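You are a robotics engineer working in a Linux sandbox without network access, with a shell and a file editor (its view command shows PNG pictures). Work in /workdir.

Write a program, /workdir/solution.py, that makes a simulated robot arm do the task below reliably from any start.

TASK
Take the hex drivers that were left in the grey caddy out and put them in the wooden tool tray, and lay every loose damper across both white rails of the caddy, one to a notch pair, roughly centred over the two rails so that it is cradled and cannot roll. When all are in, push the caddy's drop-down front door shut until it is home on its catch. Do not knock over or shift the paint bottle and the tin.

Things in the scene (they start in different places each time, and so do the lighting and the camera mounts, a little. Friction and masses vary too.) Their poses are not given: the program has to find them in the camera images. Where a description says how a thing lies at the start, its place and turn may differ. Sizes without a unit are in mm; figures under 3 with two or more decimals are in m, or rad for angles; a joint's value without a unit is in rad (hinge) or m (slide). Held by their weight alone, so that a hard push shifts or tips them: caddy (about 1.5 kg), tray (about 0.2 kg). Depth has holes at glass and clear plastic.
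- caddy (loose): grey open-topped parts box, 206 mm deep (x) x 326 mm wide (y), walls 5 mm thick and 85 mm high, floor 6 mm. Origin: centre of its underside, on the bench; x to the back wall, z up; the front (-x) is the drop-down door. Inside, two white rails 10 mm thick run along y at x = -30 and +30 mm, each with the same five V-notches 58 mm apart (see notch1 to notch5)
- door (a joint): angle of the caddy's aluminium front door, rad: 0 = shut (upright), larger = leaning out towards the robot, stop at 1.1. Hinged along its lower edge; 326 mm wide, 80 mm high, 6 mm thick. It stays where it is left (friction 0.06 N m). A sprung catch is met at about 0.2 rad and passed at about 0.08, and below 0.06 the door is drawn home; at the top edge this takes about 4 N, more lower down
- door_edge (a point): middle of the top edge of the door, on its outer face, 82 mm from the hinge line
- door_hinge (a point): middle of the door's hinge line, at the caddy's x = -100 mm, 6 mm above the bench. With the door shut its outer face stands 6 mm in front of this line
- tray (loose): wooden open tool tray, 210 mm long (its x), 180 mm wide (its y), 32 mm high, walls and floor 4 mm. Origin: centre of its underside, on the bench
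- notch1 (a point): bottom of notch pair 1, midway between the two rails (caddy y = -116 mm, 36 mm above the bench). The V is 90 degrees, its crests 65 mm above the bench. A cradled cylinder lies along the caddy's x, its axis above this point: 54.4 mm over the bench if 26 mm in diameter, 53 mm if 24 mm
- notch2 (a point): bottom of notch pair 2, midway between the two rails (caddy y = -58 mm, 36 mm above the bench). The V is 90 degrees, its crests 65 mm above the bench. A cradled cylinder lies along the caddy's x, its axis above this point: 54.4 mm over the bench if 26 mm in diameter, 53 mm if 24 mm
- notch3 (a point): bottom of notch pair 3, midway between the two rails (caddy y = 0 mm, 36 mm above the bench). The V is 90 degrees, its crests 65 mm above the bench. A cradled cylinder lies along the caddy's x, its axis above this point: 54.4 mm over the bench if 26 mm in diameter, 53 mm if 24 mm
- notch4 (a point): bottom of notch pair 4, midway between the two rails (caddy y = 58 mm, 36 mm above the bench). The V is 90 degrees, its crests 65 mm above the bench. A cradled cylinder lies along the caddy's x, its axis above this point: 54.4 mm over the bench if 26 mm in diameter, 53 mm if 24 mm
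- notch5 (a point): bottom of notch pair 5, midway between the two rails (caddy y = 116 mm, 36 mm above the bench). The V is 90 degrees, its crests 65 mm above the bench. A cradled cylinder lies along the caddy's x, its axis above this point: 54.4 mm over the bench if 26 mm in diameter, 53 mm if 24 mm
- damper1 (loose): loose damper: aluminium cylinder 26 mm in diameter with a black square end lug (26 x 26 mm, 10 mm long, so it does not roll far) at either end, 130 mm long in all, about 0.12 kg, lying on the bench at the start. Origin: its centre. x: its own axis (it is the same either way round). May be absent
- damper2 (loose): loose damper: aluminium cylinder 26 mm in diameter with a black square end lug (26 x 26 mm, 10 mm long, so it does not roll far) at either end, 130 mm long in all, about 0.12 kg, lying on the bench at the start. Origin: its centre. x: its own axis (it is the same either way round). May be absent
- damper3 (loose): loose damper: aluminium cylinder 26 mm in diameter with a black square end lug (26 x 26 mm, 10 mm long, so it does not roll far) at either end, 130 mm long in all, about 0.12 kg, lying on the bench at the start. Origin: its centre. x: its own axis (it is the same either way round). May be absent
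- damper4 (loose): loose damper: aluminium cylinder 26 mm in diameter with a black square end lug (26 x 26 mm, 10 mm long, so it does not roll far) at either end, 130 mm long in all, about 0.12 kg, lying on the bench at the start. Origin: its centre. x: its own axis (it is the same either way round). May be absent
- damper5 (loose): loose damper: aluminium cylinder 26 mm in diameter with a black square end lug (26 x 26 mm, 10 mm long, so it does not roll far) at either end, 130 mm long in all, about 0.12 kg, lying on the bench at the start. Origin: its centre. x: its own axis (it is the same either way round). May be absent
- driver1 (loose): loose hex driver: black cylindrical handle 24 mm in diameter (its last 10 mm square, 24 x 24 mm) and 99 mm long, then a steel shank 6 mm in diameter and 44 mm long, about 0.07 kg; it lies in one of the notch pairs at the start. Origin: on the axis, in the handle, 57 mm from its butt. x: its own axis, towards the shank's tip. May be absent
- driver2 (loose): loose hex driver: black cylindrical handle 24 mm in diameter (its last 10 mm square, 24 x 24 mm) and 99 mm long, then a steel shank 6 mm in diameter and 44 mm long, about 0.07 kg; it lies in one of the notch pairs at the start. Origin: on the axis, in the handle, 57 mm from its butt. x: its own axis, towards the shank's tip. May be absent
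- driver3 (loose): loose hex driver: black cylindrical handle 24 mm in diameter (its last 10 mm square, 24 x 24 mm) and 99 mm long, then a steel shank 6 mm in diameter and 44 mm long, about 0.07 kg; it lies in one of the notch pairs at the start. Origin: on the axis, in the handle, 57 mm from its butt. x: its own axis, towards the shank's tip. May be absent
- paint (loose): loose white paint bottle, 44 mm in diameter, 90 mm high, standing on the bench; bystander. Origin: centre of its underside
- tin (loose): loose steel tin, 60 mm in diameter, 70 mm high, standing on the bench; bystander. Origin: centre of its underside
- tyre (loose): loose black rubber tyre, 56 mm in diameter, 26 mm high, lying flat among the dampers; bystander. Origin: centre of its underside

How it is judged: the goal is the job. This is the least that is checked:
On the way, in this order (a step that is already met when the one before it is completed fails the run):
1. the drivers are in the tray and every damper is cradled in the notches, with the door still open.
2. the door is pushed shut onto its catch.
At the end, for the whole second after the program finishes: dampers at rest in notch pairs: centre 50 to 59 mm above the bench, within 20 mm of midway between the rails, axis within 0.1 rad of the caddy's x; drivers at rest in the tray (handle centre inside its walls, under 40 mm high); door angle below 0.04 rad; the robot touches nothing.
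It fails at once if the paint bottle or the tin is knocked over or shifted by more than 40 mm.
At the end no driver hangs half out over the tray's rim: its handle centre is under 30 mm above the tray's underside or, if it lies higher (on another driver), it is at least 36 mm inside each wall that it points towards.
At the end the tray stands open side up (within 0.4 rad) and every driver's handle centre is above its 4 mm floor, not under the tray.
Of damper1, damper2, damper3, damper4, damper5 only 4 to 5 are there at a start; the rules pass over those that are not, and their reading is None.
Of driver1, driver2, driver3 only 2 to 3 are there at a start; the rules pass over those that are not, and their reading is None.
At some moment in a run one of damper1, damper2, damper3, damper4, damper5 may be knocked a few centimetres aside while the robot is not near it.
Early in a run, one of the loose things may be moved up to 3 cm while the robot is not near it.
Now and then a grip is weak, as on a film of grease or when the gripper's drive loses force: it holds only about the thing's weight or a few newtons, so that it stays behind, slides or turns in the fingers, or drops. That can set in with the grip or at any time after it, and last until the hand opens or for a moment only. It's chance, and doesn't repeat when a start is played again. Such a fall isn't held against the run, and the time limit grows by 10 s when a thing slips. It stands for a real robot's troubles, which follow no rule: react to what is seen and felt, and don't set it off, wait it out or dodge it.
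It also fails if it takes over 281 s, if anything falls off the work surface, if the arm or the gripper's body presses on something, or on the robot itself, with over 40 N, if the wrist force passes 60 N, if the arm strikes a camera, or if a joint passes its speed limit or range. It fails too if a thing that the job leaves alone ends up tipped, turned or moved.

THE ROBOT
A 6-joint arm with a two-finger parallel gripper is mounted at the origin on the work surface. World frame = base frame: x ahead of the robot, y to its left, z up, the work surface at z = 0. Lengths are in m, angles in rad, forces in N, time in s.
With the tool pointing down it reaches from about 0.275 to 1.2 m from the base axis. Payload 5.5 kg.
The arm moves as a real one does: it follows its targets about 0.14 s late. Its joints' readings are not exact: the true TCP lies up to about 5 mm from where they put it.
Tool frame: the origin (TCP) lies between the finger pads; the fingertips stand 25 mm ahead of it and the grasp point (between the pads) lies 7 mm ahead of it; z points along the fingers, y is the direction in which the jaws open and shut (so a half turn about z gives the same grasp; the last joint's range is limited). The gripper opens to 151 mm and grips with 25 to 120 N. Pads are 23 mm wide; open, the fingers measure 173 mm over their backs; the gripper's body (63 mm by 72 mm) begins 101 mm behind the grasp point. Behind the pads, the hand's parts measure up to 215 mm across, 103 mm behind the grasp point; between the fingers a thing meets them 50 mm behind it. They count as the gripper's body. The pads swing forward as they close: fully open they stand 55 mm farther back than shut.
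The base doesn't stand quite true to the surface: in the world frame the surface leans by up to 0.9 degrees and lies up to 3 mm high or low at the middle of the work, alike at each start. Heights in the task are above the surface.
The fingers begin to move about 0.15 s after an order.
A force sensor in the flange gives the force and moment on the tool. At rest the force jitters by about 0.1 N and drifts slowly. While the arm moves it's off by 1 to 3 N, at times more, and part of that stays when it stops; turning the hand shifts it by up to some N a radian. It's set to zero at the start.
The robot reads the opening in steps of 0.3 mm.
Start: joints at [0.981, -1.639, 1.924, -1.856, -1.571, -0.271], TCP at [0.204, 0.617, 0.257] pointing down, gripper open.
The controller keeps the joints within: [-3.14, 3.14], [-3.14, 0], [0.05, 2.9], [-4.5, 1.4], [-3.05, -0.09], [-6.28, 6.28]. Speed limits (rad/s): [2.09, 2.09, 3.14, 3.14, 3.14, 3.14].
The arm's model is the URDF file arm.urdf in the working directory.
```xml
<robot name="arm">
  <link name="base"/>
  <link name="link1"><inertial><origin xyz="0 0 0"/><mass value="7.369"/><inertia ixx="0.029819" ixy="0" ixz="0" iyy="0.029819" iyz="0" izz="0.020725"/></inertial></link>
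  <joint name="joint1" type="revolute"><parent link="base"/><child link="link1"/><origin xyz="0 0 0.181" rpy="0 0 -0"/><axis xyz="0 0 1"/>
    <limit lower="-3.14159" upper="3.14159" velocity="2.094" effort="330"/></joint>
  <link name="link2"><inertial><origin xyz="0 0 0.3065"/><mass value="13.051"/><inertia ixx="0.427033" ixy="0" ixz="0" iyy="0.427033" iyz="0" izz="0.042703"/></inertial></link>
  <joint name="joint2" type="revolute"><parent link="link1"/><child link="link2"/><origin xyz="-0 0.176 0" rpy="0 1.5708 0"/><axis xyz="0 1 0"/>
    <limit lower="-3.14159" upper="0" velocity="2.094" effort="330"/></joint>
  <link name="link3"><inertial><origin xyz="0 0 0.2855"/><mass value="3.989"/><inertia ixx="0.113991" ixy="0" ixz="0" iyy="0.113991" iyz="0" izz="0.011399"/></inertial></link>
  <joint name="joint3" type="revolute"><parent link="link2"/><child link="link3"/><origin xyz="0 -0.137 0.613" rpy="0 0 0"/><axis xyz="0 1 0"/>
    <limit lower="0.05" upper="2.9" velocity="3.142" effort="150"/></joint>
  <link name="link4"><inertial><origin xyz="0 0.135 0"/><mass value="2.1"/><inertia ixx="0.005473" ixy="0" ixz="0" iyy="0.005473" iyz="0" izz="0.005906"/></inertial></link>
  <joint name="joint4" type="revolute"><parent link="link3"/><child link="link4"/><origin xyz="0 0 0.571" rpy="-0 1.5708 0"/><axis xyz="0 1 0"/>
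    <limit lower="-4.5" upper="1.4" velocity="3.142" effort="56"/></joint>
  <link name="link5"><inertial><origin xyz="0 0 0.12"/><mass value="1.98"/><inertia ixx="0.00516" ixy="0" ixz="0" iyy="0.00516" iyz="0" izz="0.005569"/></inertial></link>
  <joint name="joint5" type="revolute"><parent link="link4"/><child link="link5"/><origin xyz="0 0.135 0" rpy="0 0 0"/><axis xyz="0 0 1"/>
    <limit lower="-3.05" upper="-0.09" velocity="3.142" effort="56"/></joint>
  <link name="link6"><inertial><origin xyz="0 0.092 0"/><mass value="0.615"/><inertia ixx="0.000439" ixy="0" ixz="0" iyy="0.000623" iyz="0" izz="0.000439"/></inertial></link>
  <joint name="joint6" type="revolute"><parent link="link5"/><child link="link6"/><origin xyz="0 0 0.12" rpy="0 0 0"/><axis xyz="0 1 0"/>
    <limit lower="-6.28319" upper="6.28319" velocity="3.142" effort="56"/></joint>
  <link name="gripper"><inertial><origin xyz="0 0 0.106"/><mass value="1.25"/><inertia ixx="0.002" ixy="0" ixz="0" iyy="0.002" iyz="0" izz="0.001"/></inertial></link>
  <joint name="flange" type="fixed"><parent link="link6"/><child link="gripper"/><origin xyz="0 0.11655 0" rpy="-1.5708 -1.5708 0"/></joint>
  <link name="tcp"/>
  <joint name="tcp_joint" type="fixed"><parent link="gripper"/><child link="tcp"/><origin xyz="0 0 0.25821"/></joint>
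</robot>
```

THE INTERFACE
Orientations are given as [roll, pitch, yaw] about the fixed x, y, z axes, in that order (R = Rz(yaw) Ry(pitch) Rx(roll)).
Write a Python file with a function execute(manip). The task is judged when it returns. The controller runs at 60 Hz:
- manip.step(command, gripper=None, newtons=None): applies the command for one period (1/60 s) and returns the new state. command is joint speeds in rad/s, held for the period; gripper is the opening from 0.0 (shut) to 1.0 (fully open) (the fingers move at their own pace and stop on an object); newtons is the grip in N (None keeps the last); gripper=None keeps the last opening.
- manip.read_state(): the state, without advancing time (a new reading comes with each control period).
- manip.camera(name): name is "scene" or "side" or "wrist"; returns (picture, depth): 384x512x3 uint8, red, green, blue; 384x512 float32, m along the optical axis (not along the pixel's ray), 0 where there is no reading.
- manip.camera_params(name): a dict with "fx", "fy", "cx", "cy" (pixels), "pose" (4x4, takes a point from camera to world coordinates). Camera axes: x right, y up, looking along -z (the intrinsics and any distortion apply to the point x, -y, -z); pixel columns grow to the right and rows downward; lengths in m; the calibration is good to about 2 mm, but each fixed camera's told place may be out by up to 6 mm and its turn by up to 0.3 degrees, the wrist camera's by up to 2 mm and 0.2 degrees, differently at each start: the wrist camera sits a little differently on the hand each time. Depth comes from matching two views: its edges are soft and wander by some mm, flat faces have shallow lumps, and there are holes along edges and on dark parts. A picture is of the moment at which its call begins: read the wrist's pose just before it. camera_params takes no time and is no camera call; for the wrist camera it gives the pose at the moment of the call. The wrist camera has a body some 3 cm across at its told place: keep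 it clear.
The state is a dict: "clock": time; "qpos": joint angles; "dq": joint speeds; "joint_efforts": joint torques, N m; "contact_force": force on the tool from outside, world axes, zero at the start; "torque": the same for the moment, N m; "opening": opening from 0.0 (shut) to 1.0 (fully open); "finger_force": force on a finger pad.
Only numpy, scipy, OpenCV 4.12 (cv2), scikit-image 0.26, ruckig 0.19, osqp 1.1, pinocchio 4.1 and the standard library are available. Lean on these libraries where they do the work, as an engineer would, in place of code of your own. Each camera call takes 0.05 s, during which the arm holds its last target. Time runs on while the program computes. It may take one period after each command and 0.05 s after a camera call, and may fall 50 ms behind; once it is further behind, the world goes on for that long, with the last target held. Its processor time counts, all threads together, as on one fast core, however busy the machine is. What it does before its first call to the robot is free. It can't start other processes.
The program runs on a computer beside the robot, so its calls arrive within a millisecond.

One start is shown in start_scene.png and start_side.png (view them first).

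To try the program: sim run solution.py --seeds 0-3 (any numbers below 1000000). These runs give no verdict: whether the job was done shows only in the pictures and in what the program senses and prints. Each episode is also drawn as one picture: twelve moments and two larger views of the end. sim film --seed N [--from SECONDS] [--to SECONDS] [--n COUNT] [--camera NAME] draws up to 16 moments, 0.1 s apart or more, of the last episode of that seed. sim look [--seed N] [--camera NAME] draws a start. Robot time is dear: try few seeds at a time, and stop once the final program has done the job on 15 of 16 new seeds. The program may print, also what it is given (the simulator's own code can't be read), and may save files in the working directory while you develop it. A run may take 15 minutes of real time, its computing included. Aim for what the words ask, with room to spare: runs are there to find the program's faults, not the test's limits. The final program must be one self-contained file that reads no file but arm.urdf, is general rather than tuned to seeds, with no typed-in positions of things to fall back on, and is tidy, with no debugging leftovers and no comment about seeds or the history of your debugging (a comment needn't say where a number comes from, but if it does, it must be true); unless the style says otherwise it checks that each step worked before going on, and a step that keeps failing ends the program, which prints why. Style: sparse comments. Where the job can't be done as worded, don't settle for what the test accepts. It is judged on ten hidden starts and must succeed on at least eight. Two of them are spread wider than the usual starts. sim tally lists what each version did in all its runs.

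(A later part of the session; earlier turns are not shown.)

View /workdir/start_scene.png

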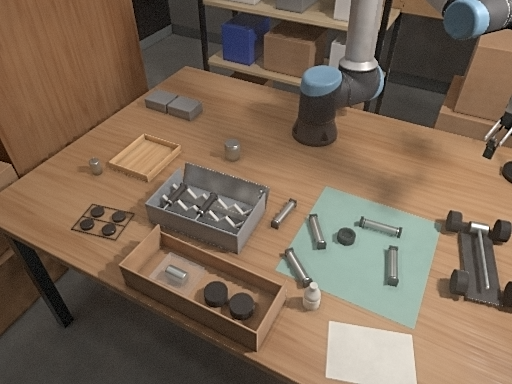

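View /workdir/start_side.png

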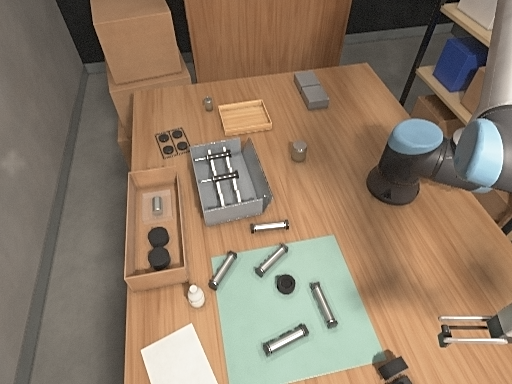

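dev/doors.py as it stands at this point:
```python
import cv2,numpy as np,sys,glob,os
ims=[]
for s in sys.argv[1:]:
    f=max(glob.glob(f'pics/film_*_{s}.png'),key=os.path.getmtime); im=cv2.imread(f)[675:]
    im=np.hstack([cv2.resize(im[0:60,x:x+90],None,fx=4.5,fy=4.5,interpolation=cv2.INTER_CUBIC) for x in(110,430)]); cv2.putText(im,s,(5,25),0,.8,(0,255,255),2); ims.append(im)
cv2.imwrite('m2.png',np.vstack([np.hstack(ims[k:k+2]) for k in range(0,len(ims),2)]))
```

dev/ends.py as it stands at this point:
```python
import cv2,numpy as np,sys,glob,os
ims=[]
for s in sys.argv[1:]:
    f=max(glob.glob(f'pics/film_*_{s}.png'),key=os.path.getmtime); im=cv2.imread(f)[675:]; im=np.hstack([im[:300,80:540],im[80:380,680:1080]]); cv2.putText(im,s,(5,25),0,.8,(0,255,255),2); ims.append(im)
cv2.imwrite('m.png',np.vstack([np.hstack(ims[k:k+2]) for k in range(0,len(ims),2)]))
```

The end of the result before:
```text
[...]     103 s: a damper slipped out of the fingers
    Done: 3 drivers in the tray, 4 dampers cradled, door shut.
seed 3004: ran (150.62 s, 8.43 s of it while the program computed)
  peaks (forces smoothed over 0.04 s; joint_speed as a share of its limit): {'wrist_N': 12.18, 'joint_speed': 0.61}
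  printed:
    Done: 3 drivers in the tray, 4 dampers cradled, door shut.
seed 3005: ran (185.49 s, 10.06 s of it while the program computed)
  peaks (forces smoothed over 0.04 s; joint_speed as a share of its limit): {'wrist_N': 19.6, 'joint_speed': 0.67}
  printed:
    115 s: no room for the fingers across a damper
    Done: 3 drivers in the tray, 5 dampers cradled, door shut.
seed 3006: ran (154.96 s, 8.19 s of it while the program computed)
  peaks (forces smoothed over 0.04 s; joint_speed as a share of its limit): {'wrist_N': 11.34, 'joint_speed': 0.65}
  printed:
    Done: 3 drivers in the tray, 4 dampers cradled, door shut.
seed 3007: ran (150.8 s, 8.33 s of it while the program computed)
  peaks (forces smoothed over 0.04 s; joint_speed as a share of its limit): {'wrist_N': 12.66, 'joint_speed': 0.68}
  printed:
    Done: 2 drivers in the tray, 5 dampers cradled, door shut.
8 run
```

```bash
cd /workdir; sim run solution.py --seeds 3008-3015 | grep -v drawn; python dev/doors.py $(seq 3000 3015); sed -i 's/np.hstack(ims\[k:k+2\]) for k in range(0,len(ims),2)/np.hstack(ims[k:k+2]) for k in range(0,len(ims),2)/; s/im\[80:380,680:1080\]/cv2.resize(im[30:450,640:1150],(400,300),interpolation=cv2.INTER_AREA)/' dev/ends.py; python dev/ends.py $(seq 3008 3015); cp m.png m3.png; python dev/ends.py $(seq 3000 3007)
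```

View /workdir/m.png

View /workdir/m3.png

View /workdir/m2.png

```text
seed 3008: ran (147.77 s, 8.82 s of it while the program computed)
  peaks (forces smoothed over 0.04 s; joint_speed as a share of its limit): {'wrist_N': 12.86, 'joint_speed': 0.62}
  printed:
    Done: 3 drivers in the tray, 4 dampers cradled, door shut.
seed 3009: ran (165.05 s, 8.22 s of it while the program computed)
  peaks (forces smoothed over 0.04 s; joint_speed as a share of its limit): {'wrist_N': 11.41, 'joint_speed': 0.57}
  printed:
    71 s: a damper slipped out of the fingers
    Done: 2 drivers in the tray, 5 dampers cradled, door shut.
seed 3010: ran (190.17 s, 9.88 s of it while the program computed)
  peaks (forces smoothed over 0.04 s; joint_speed as a share of its limit): {'wrist_N': 13.0, 'joint_speed': 0.59}
  printed:
    16 s: a driver slipped out of the fingers
    77 s: a damper slipped out of the fingers
    Done: 3 drivers in the tray, 5 dampers cradled, door shut.
seed 3011: ran (177.03 s, 9.08 s of it while the program computed)
  peaks (forces smoothed over 0.04 s; joint_speed as a share of its limit): {'wrist_N': 12.97, 'joint_speed': 0.66}
  printed:
    137 s: a damper slipped out of the fingers
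    Done: 3 drivers in the tray, 5 dampers cradled, door shut.
seed 3012: ran (134.28 s, 7.47 s of it while the program computed)
  peaks (forces smoothed over 0.04 s; joint_speed as a share of its limit): {'wrist_N': 12.4, 'joint_speed': 0.61}
  printed:
    Done: 2 drivers in the tray, 4 dampers cradled, door shut.
seed 3013: ran (150.47 s, 8.05 s of it while the program computed)
  peaks (forces smoothed over 0.04 s; joint_speed as a share of its limit): {'wrist_N': 11.45, 'joint_speed': 0.66}
  printed:
    Done: 2 drivers in the tray, 5 dampers cradled, door shut.
seed 3014: ran (157.12 s, 8.82 s of it while the program computed)
  peaks (forces smoothed over 0.04 s; joint_speed as a share of its limit): {'wrist_N': 12.74, 'joint_speed': 0.62}
  printed:
    118 s: a damper slipped out of the fingers
    Done: 2 drivers in the tray, 5 dampers cradled, door shut.
seed 3015: ran (153.42 s, 8.03 s of it while the program computed)
  peaks (forces smoothed over 0.04 s; joint_speed as a share of its limit): {'wrist_N': 11.13, 'joint_speed': 0.64}
  printed:
    Done: 3 drivers in the tray, 4 dampers cradled, door shut.
8 run
```

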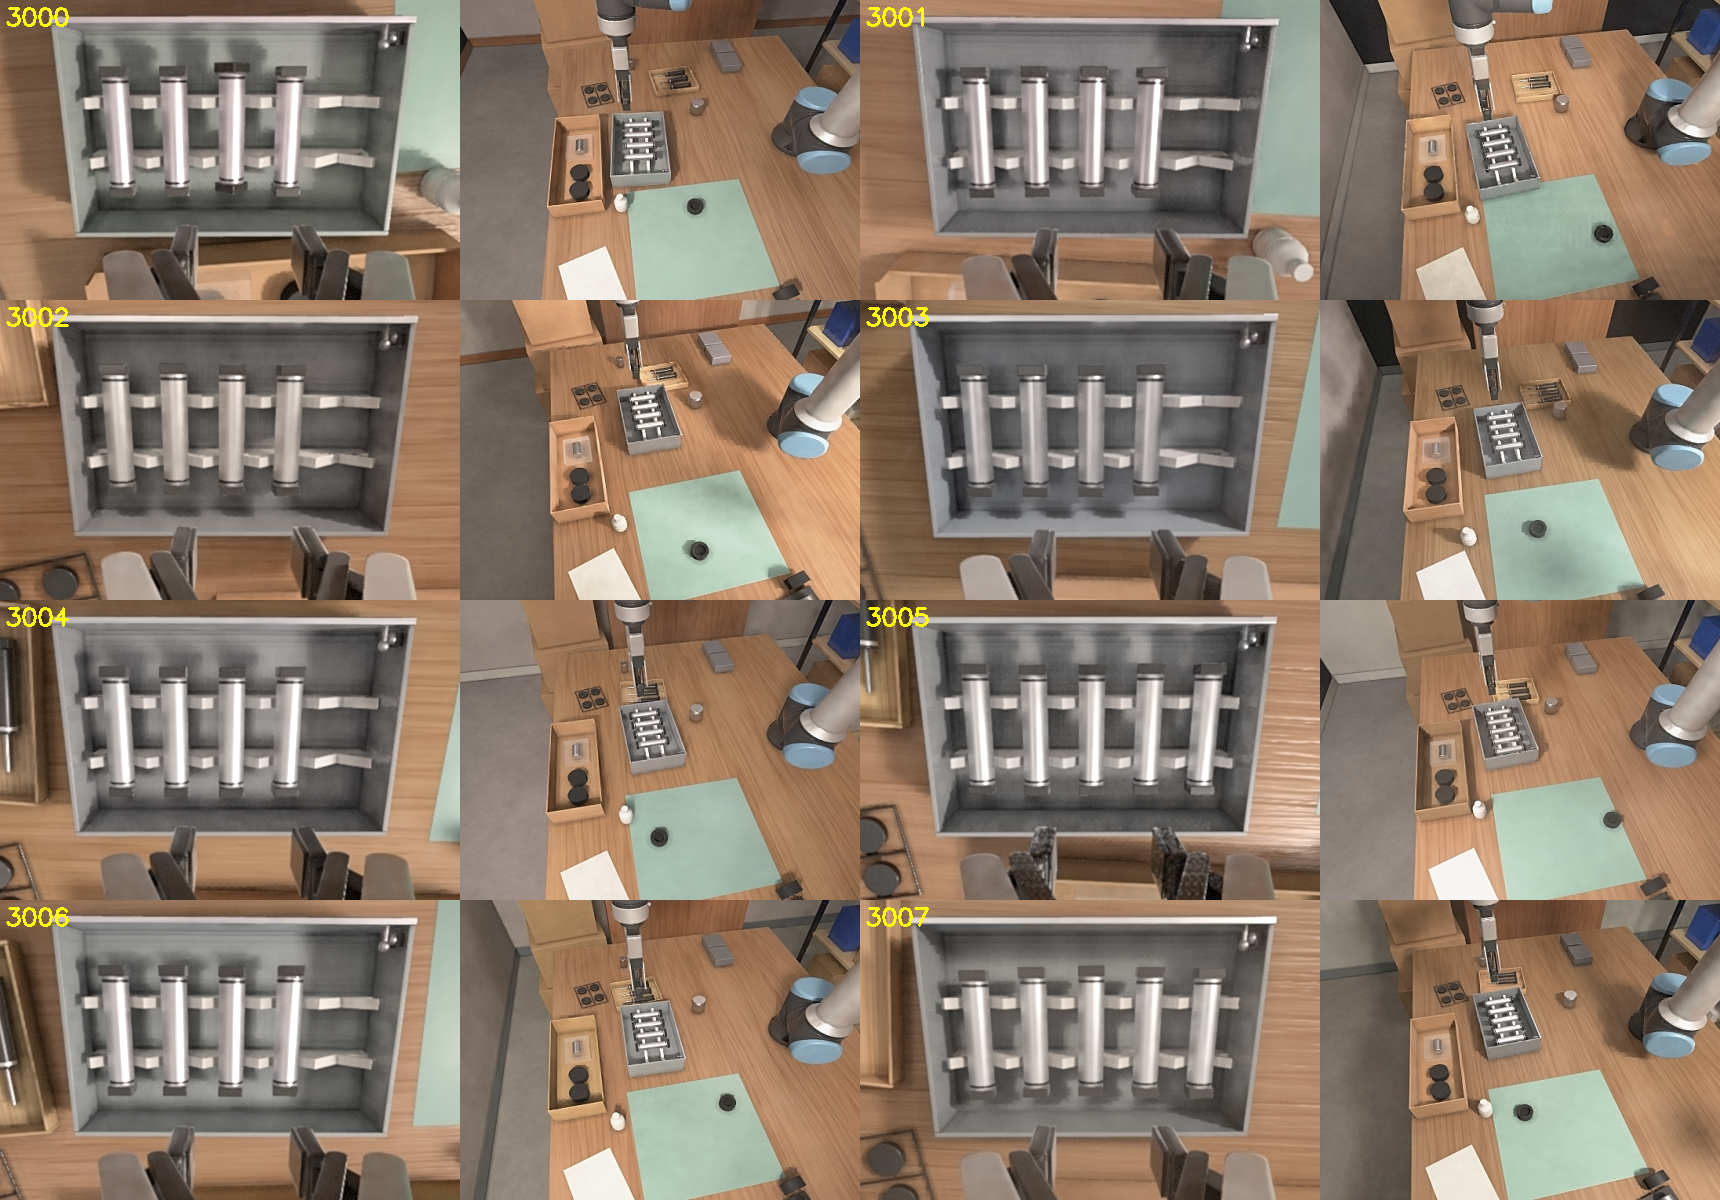

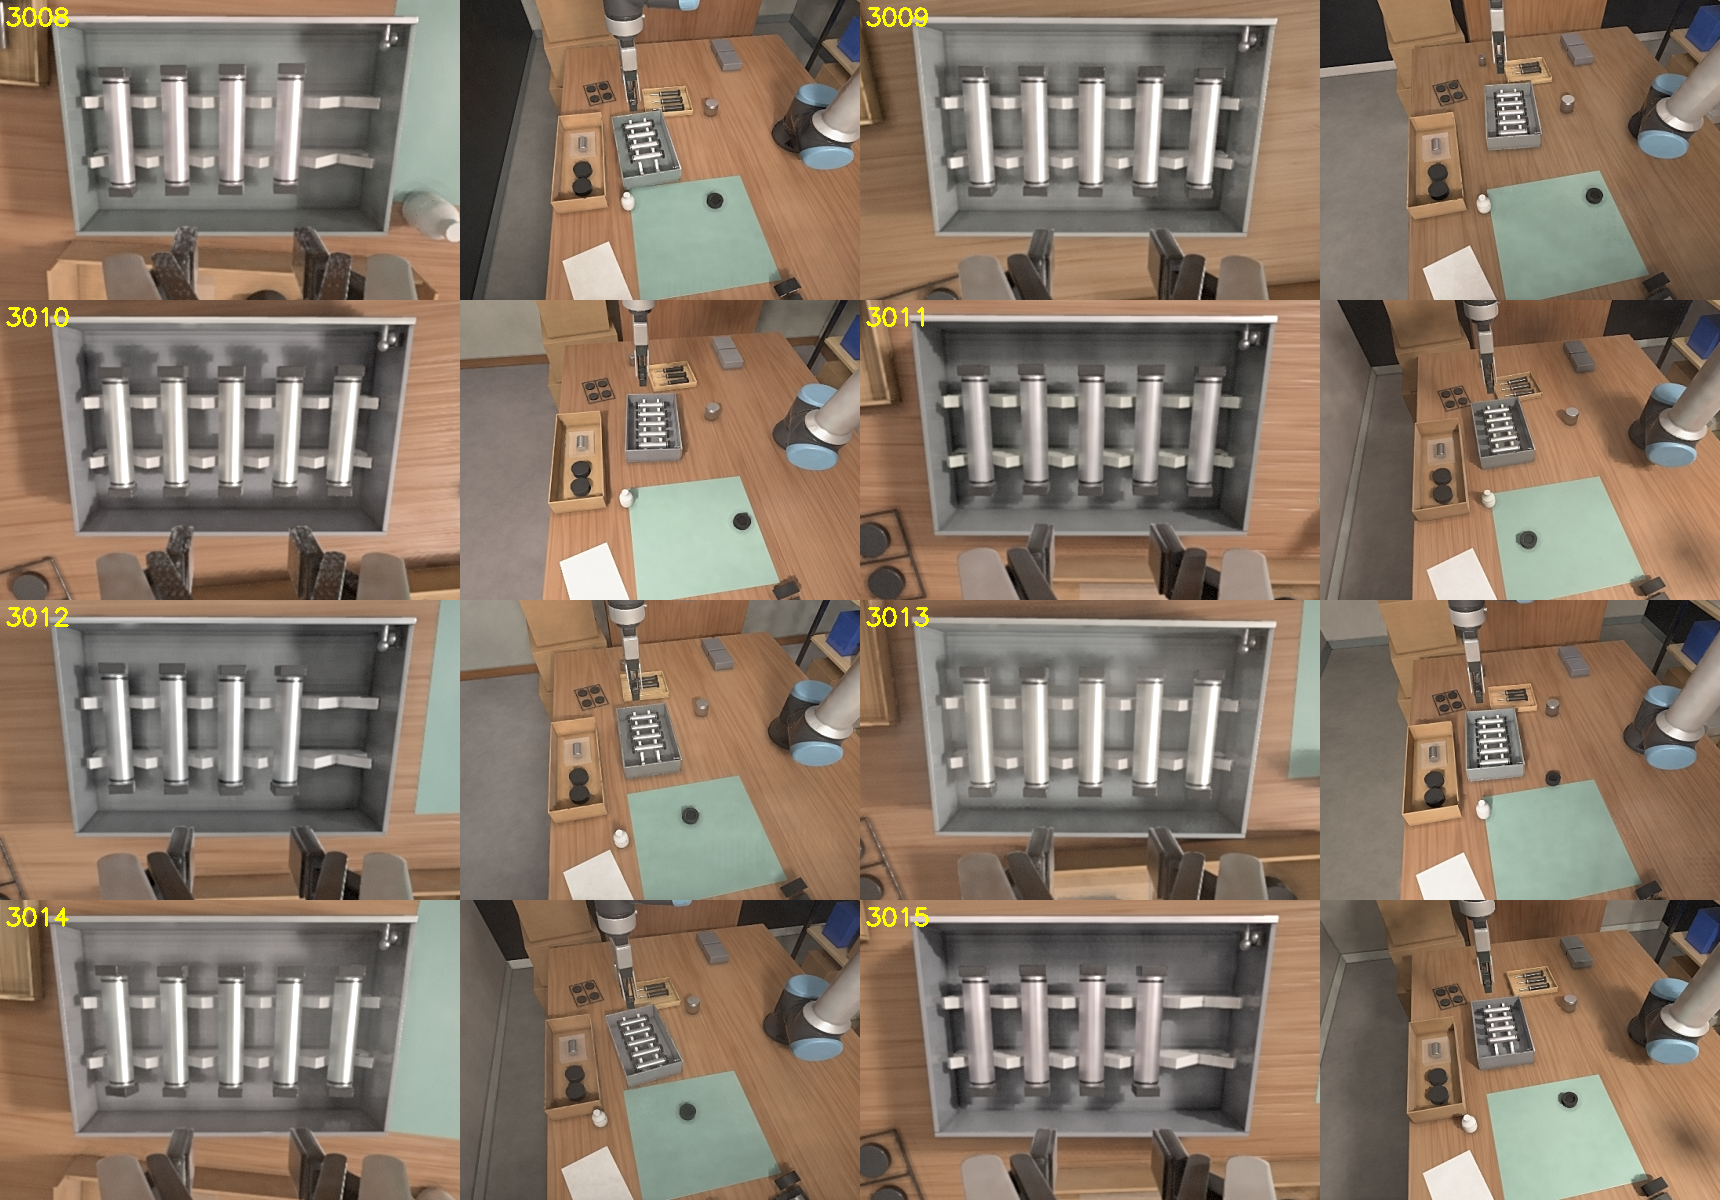

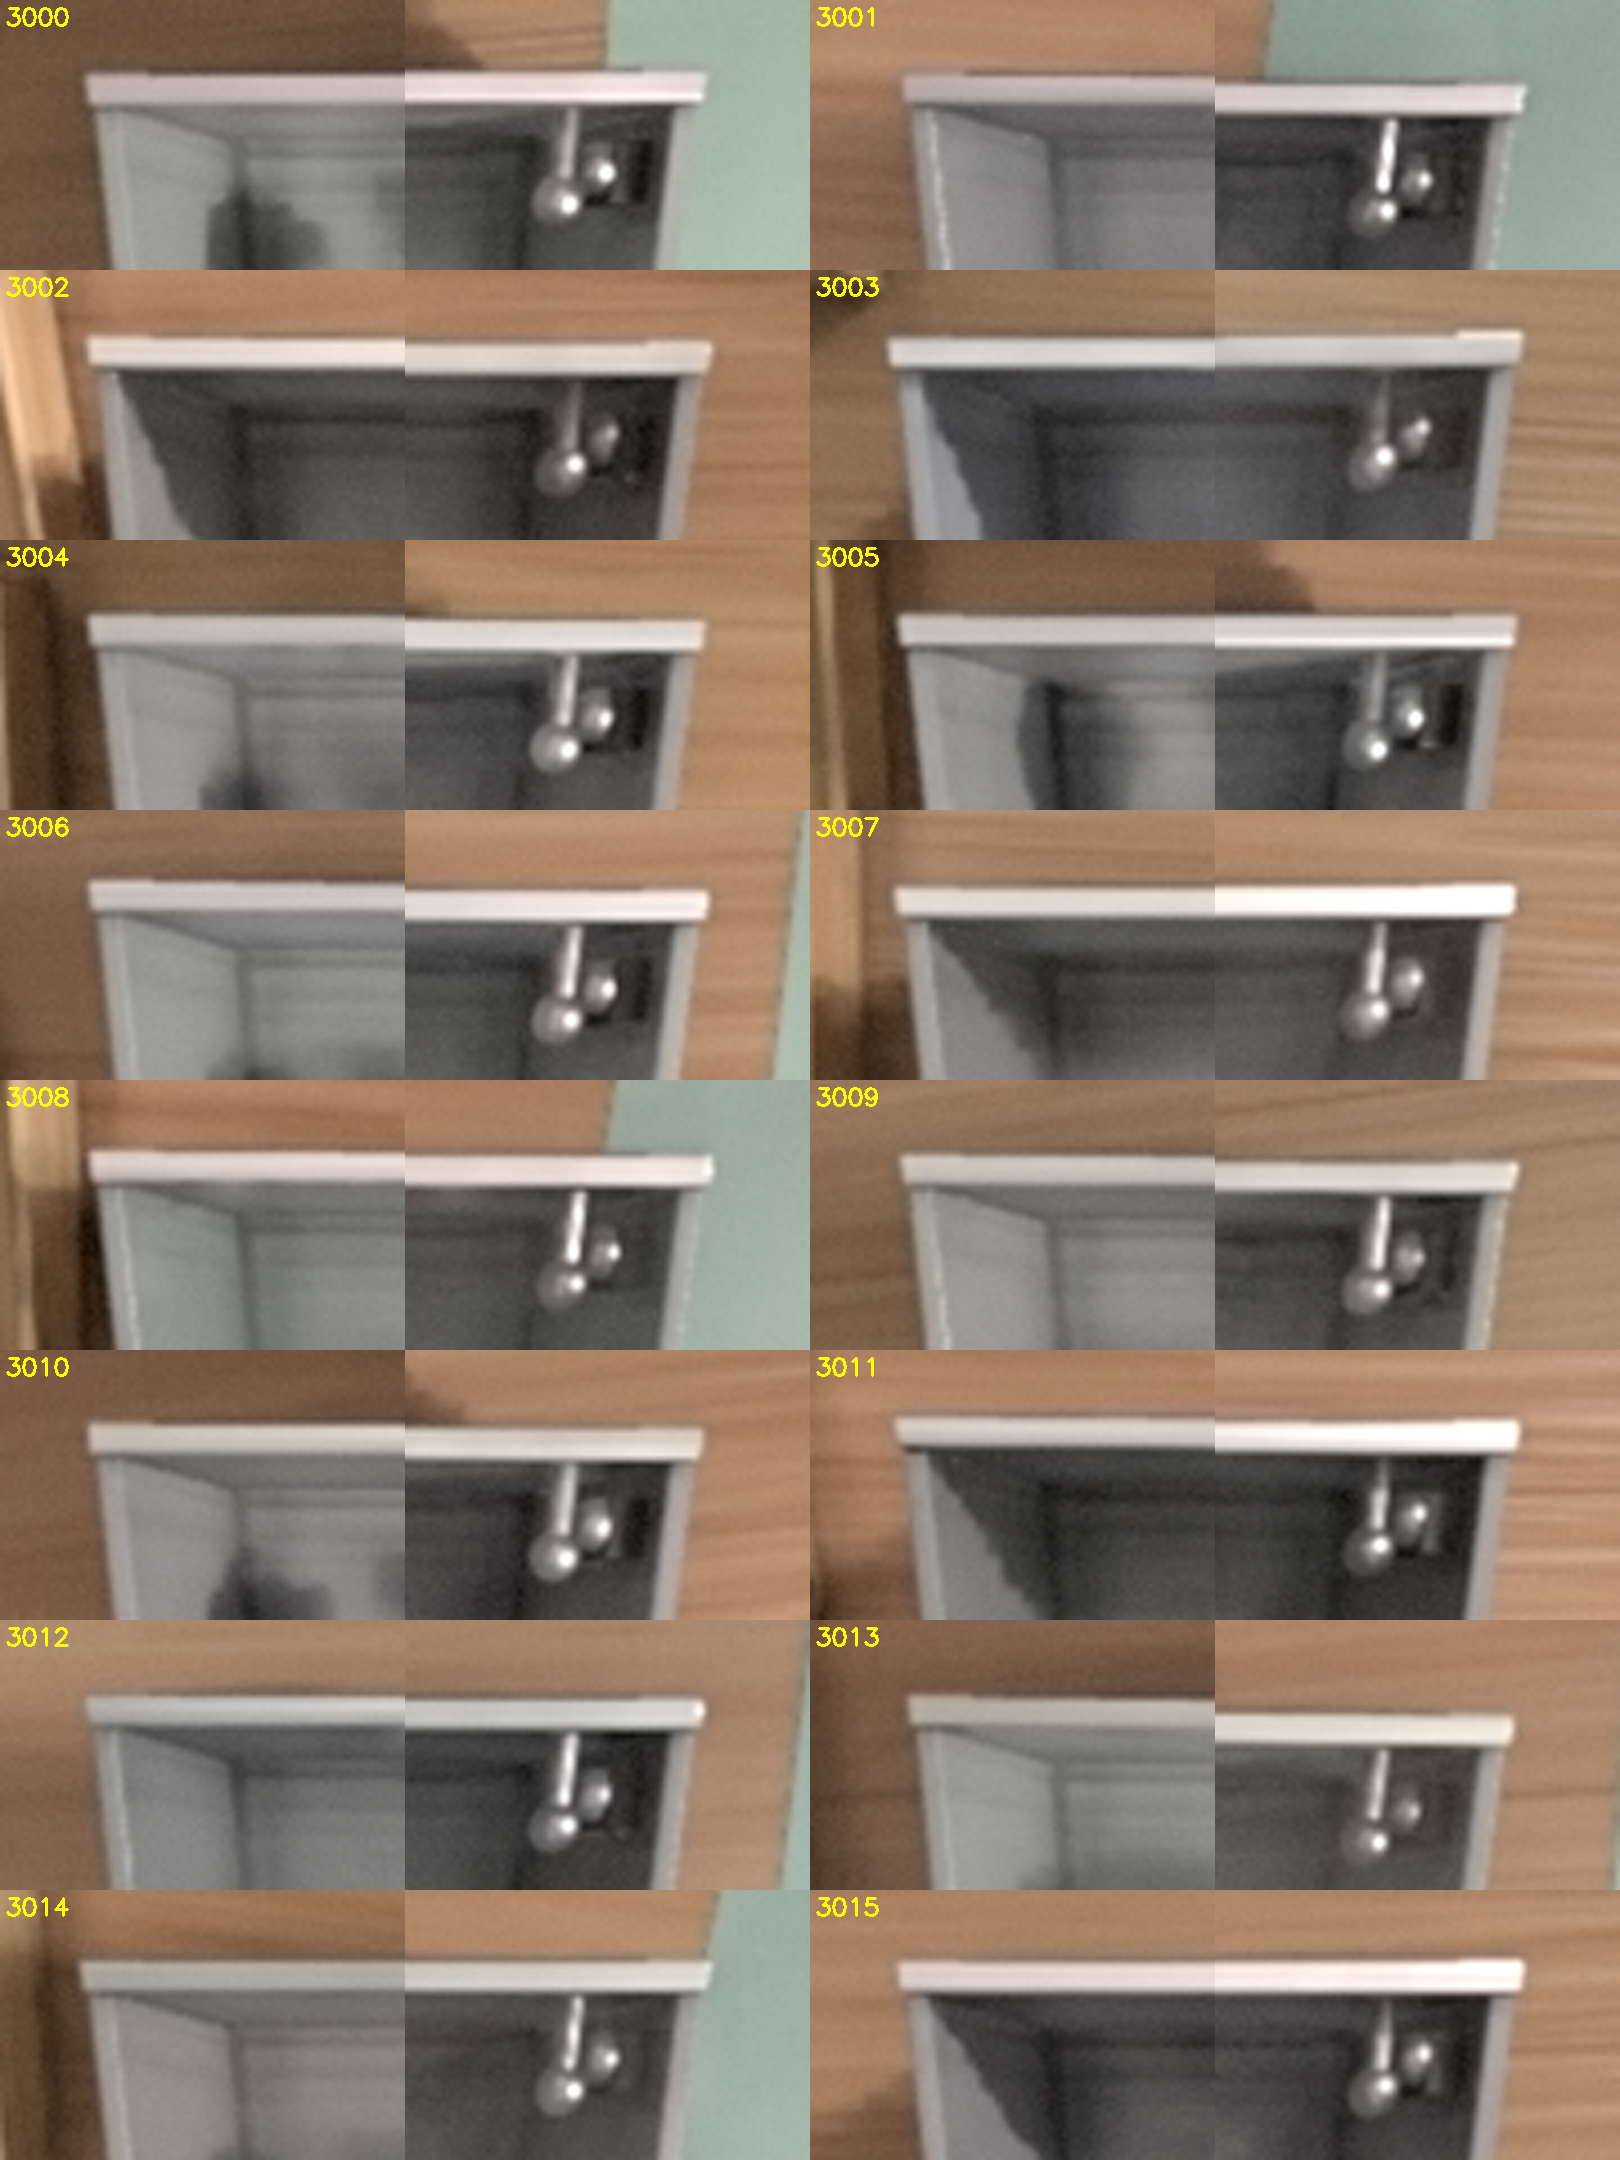

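```bash
cd /workdir && md5sum solution.py && sim tally | tail -40
```

```text
e3505fb546abaad0b837235d9f9e9edf  solution.py
versions 1-2: 2 runs
version 3, dev/run.py: 3 runs, on seeds 13-15; peak wrist force 28 N, highest fall 3 mm, largest shift of a thing to be left alone 0 mm
version 4, dev/run.py: 4 runs, on seeds 15-18; peak wrist force 65 N, highest fall 94 mm, largest shift of a thing to be left alone 5 mm
version 5, dev/run.py: 1 runs, on seeds 24; peak wrist force 10 N, highest fall 19 mm, largest shift of a thing to be left alone 0 mm
version 6, dev/run.py: 2 runs, on seeds 17-18; peak wrist force 43 N, highest fall 82 mm, largest shift of a thing to be left alone 4 mm
version 7, dev/run.py: 1 runs, on seeds 24; peak wrist force 10 N, highest fall 1 mm, largest shift of a thing to be left alone 0 mm
version 8, dev/run.py: 1 runs, on seeds 24; peak wrist force 17 N, highest fall 2 mm, largest shift of a thing to be left alone 0 mm
version 9, dev/run.py: 6 runs, on seeds 100-105; peak wrist force 14 N, highest fall 3 mm, largest shift of a thing to be left alone 0 mm
version 10, dev/run.py: 2 runs, on seeds 100,102; peak wrist force 12 N, highest fall 3 mm, largest shift of a thing to be left alone 0 mm
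version 11, dev/run.py: 2 runs, on seeds 21-22; peak wrist force 12 N, highest fall 94 mm, largest shift of a thing to be left alone 0 mm
version 12, solution.py: 8 runs, on seeds 2000-2007; peak wrist force 72 N, highest fall 4 mm, largest shift of a thing to be left alone 0 mm
version 13, dev/run.py: 1 runs, on seeds 2003; peak wrist force 18 N, highest fall 3 mm, largest shift of a thing to be left alone 0 mm
version 14, solution.py as it stands: 16 runs, on seeds 3000-3015; peak wrist force 20 N, highest fall 67 mm, largest shift of a thing to be left alone 0 mm
```

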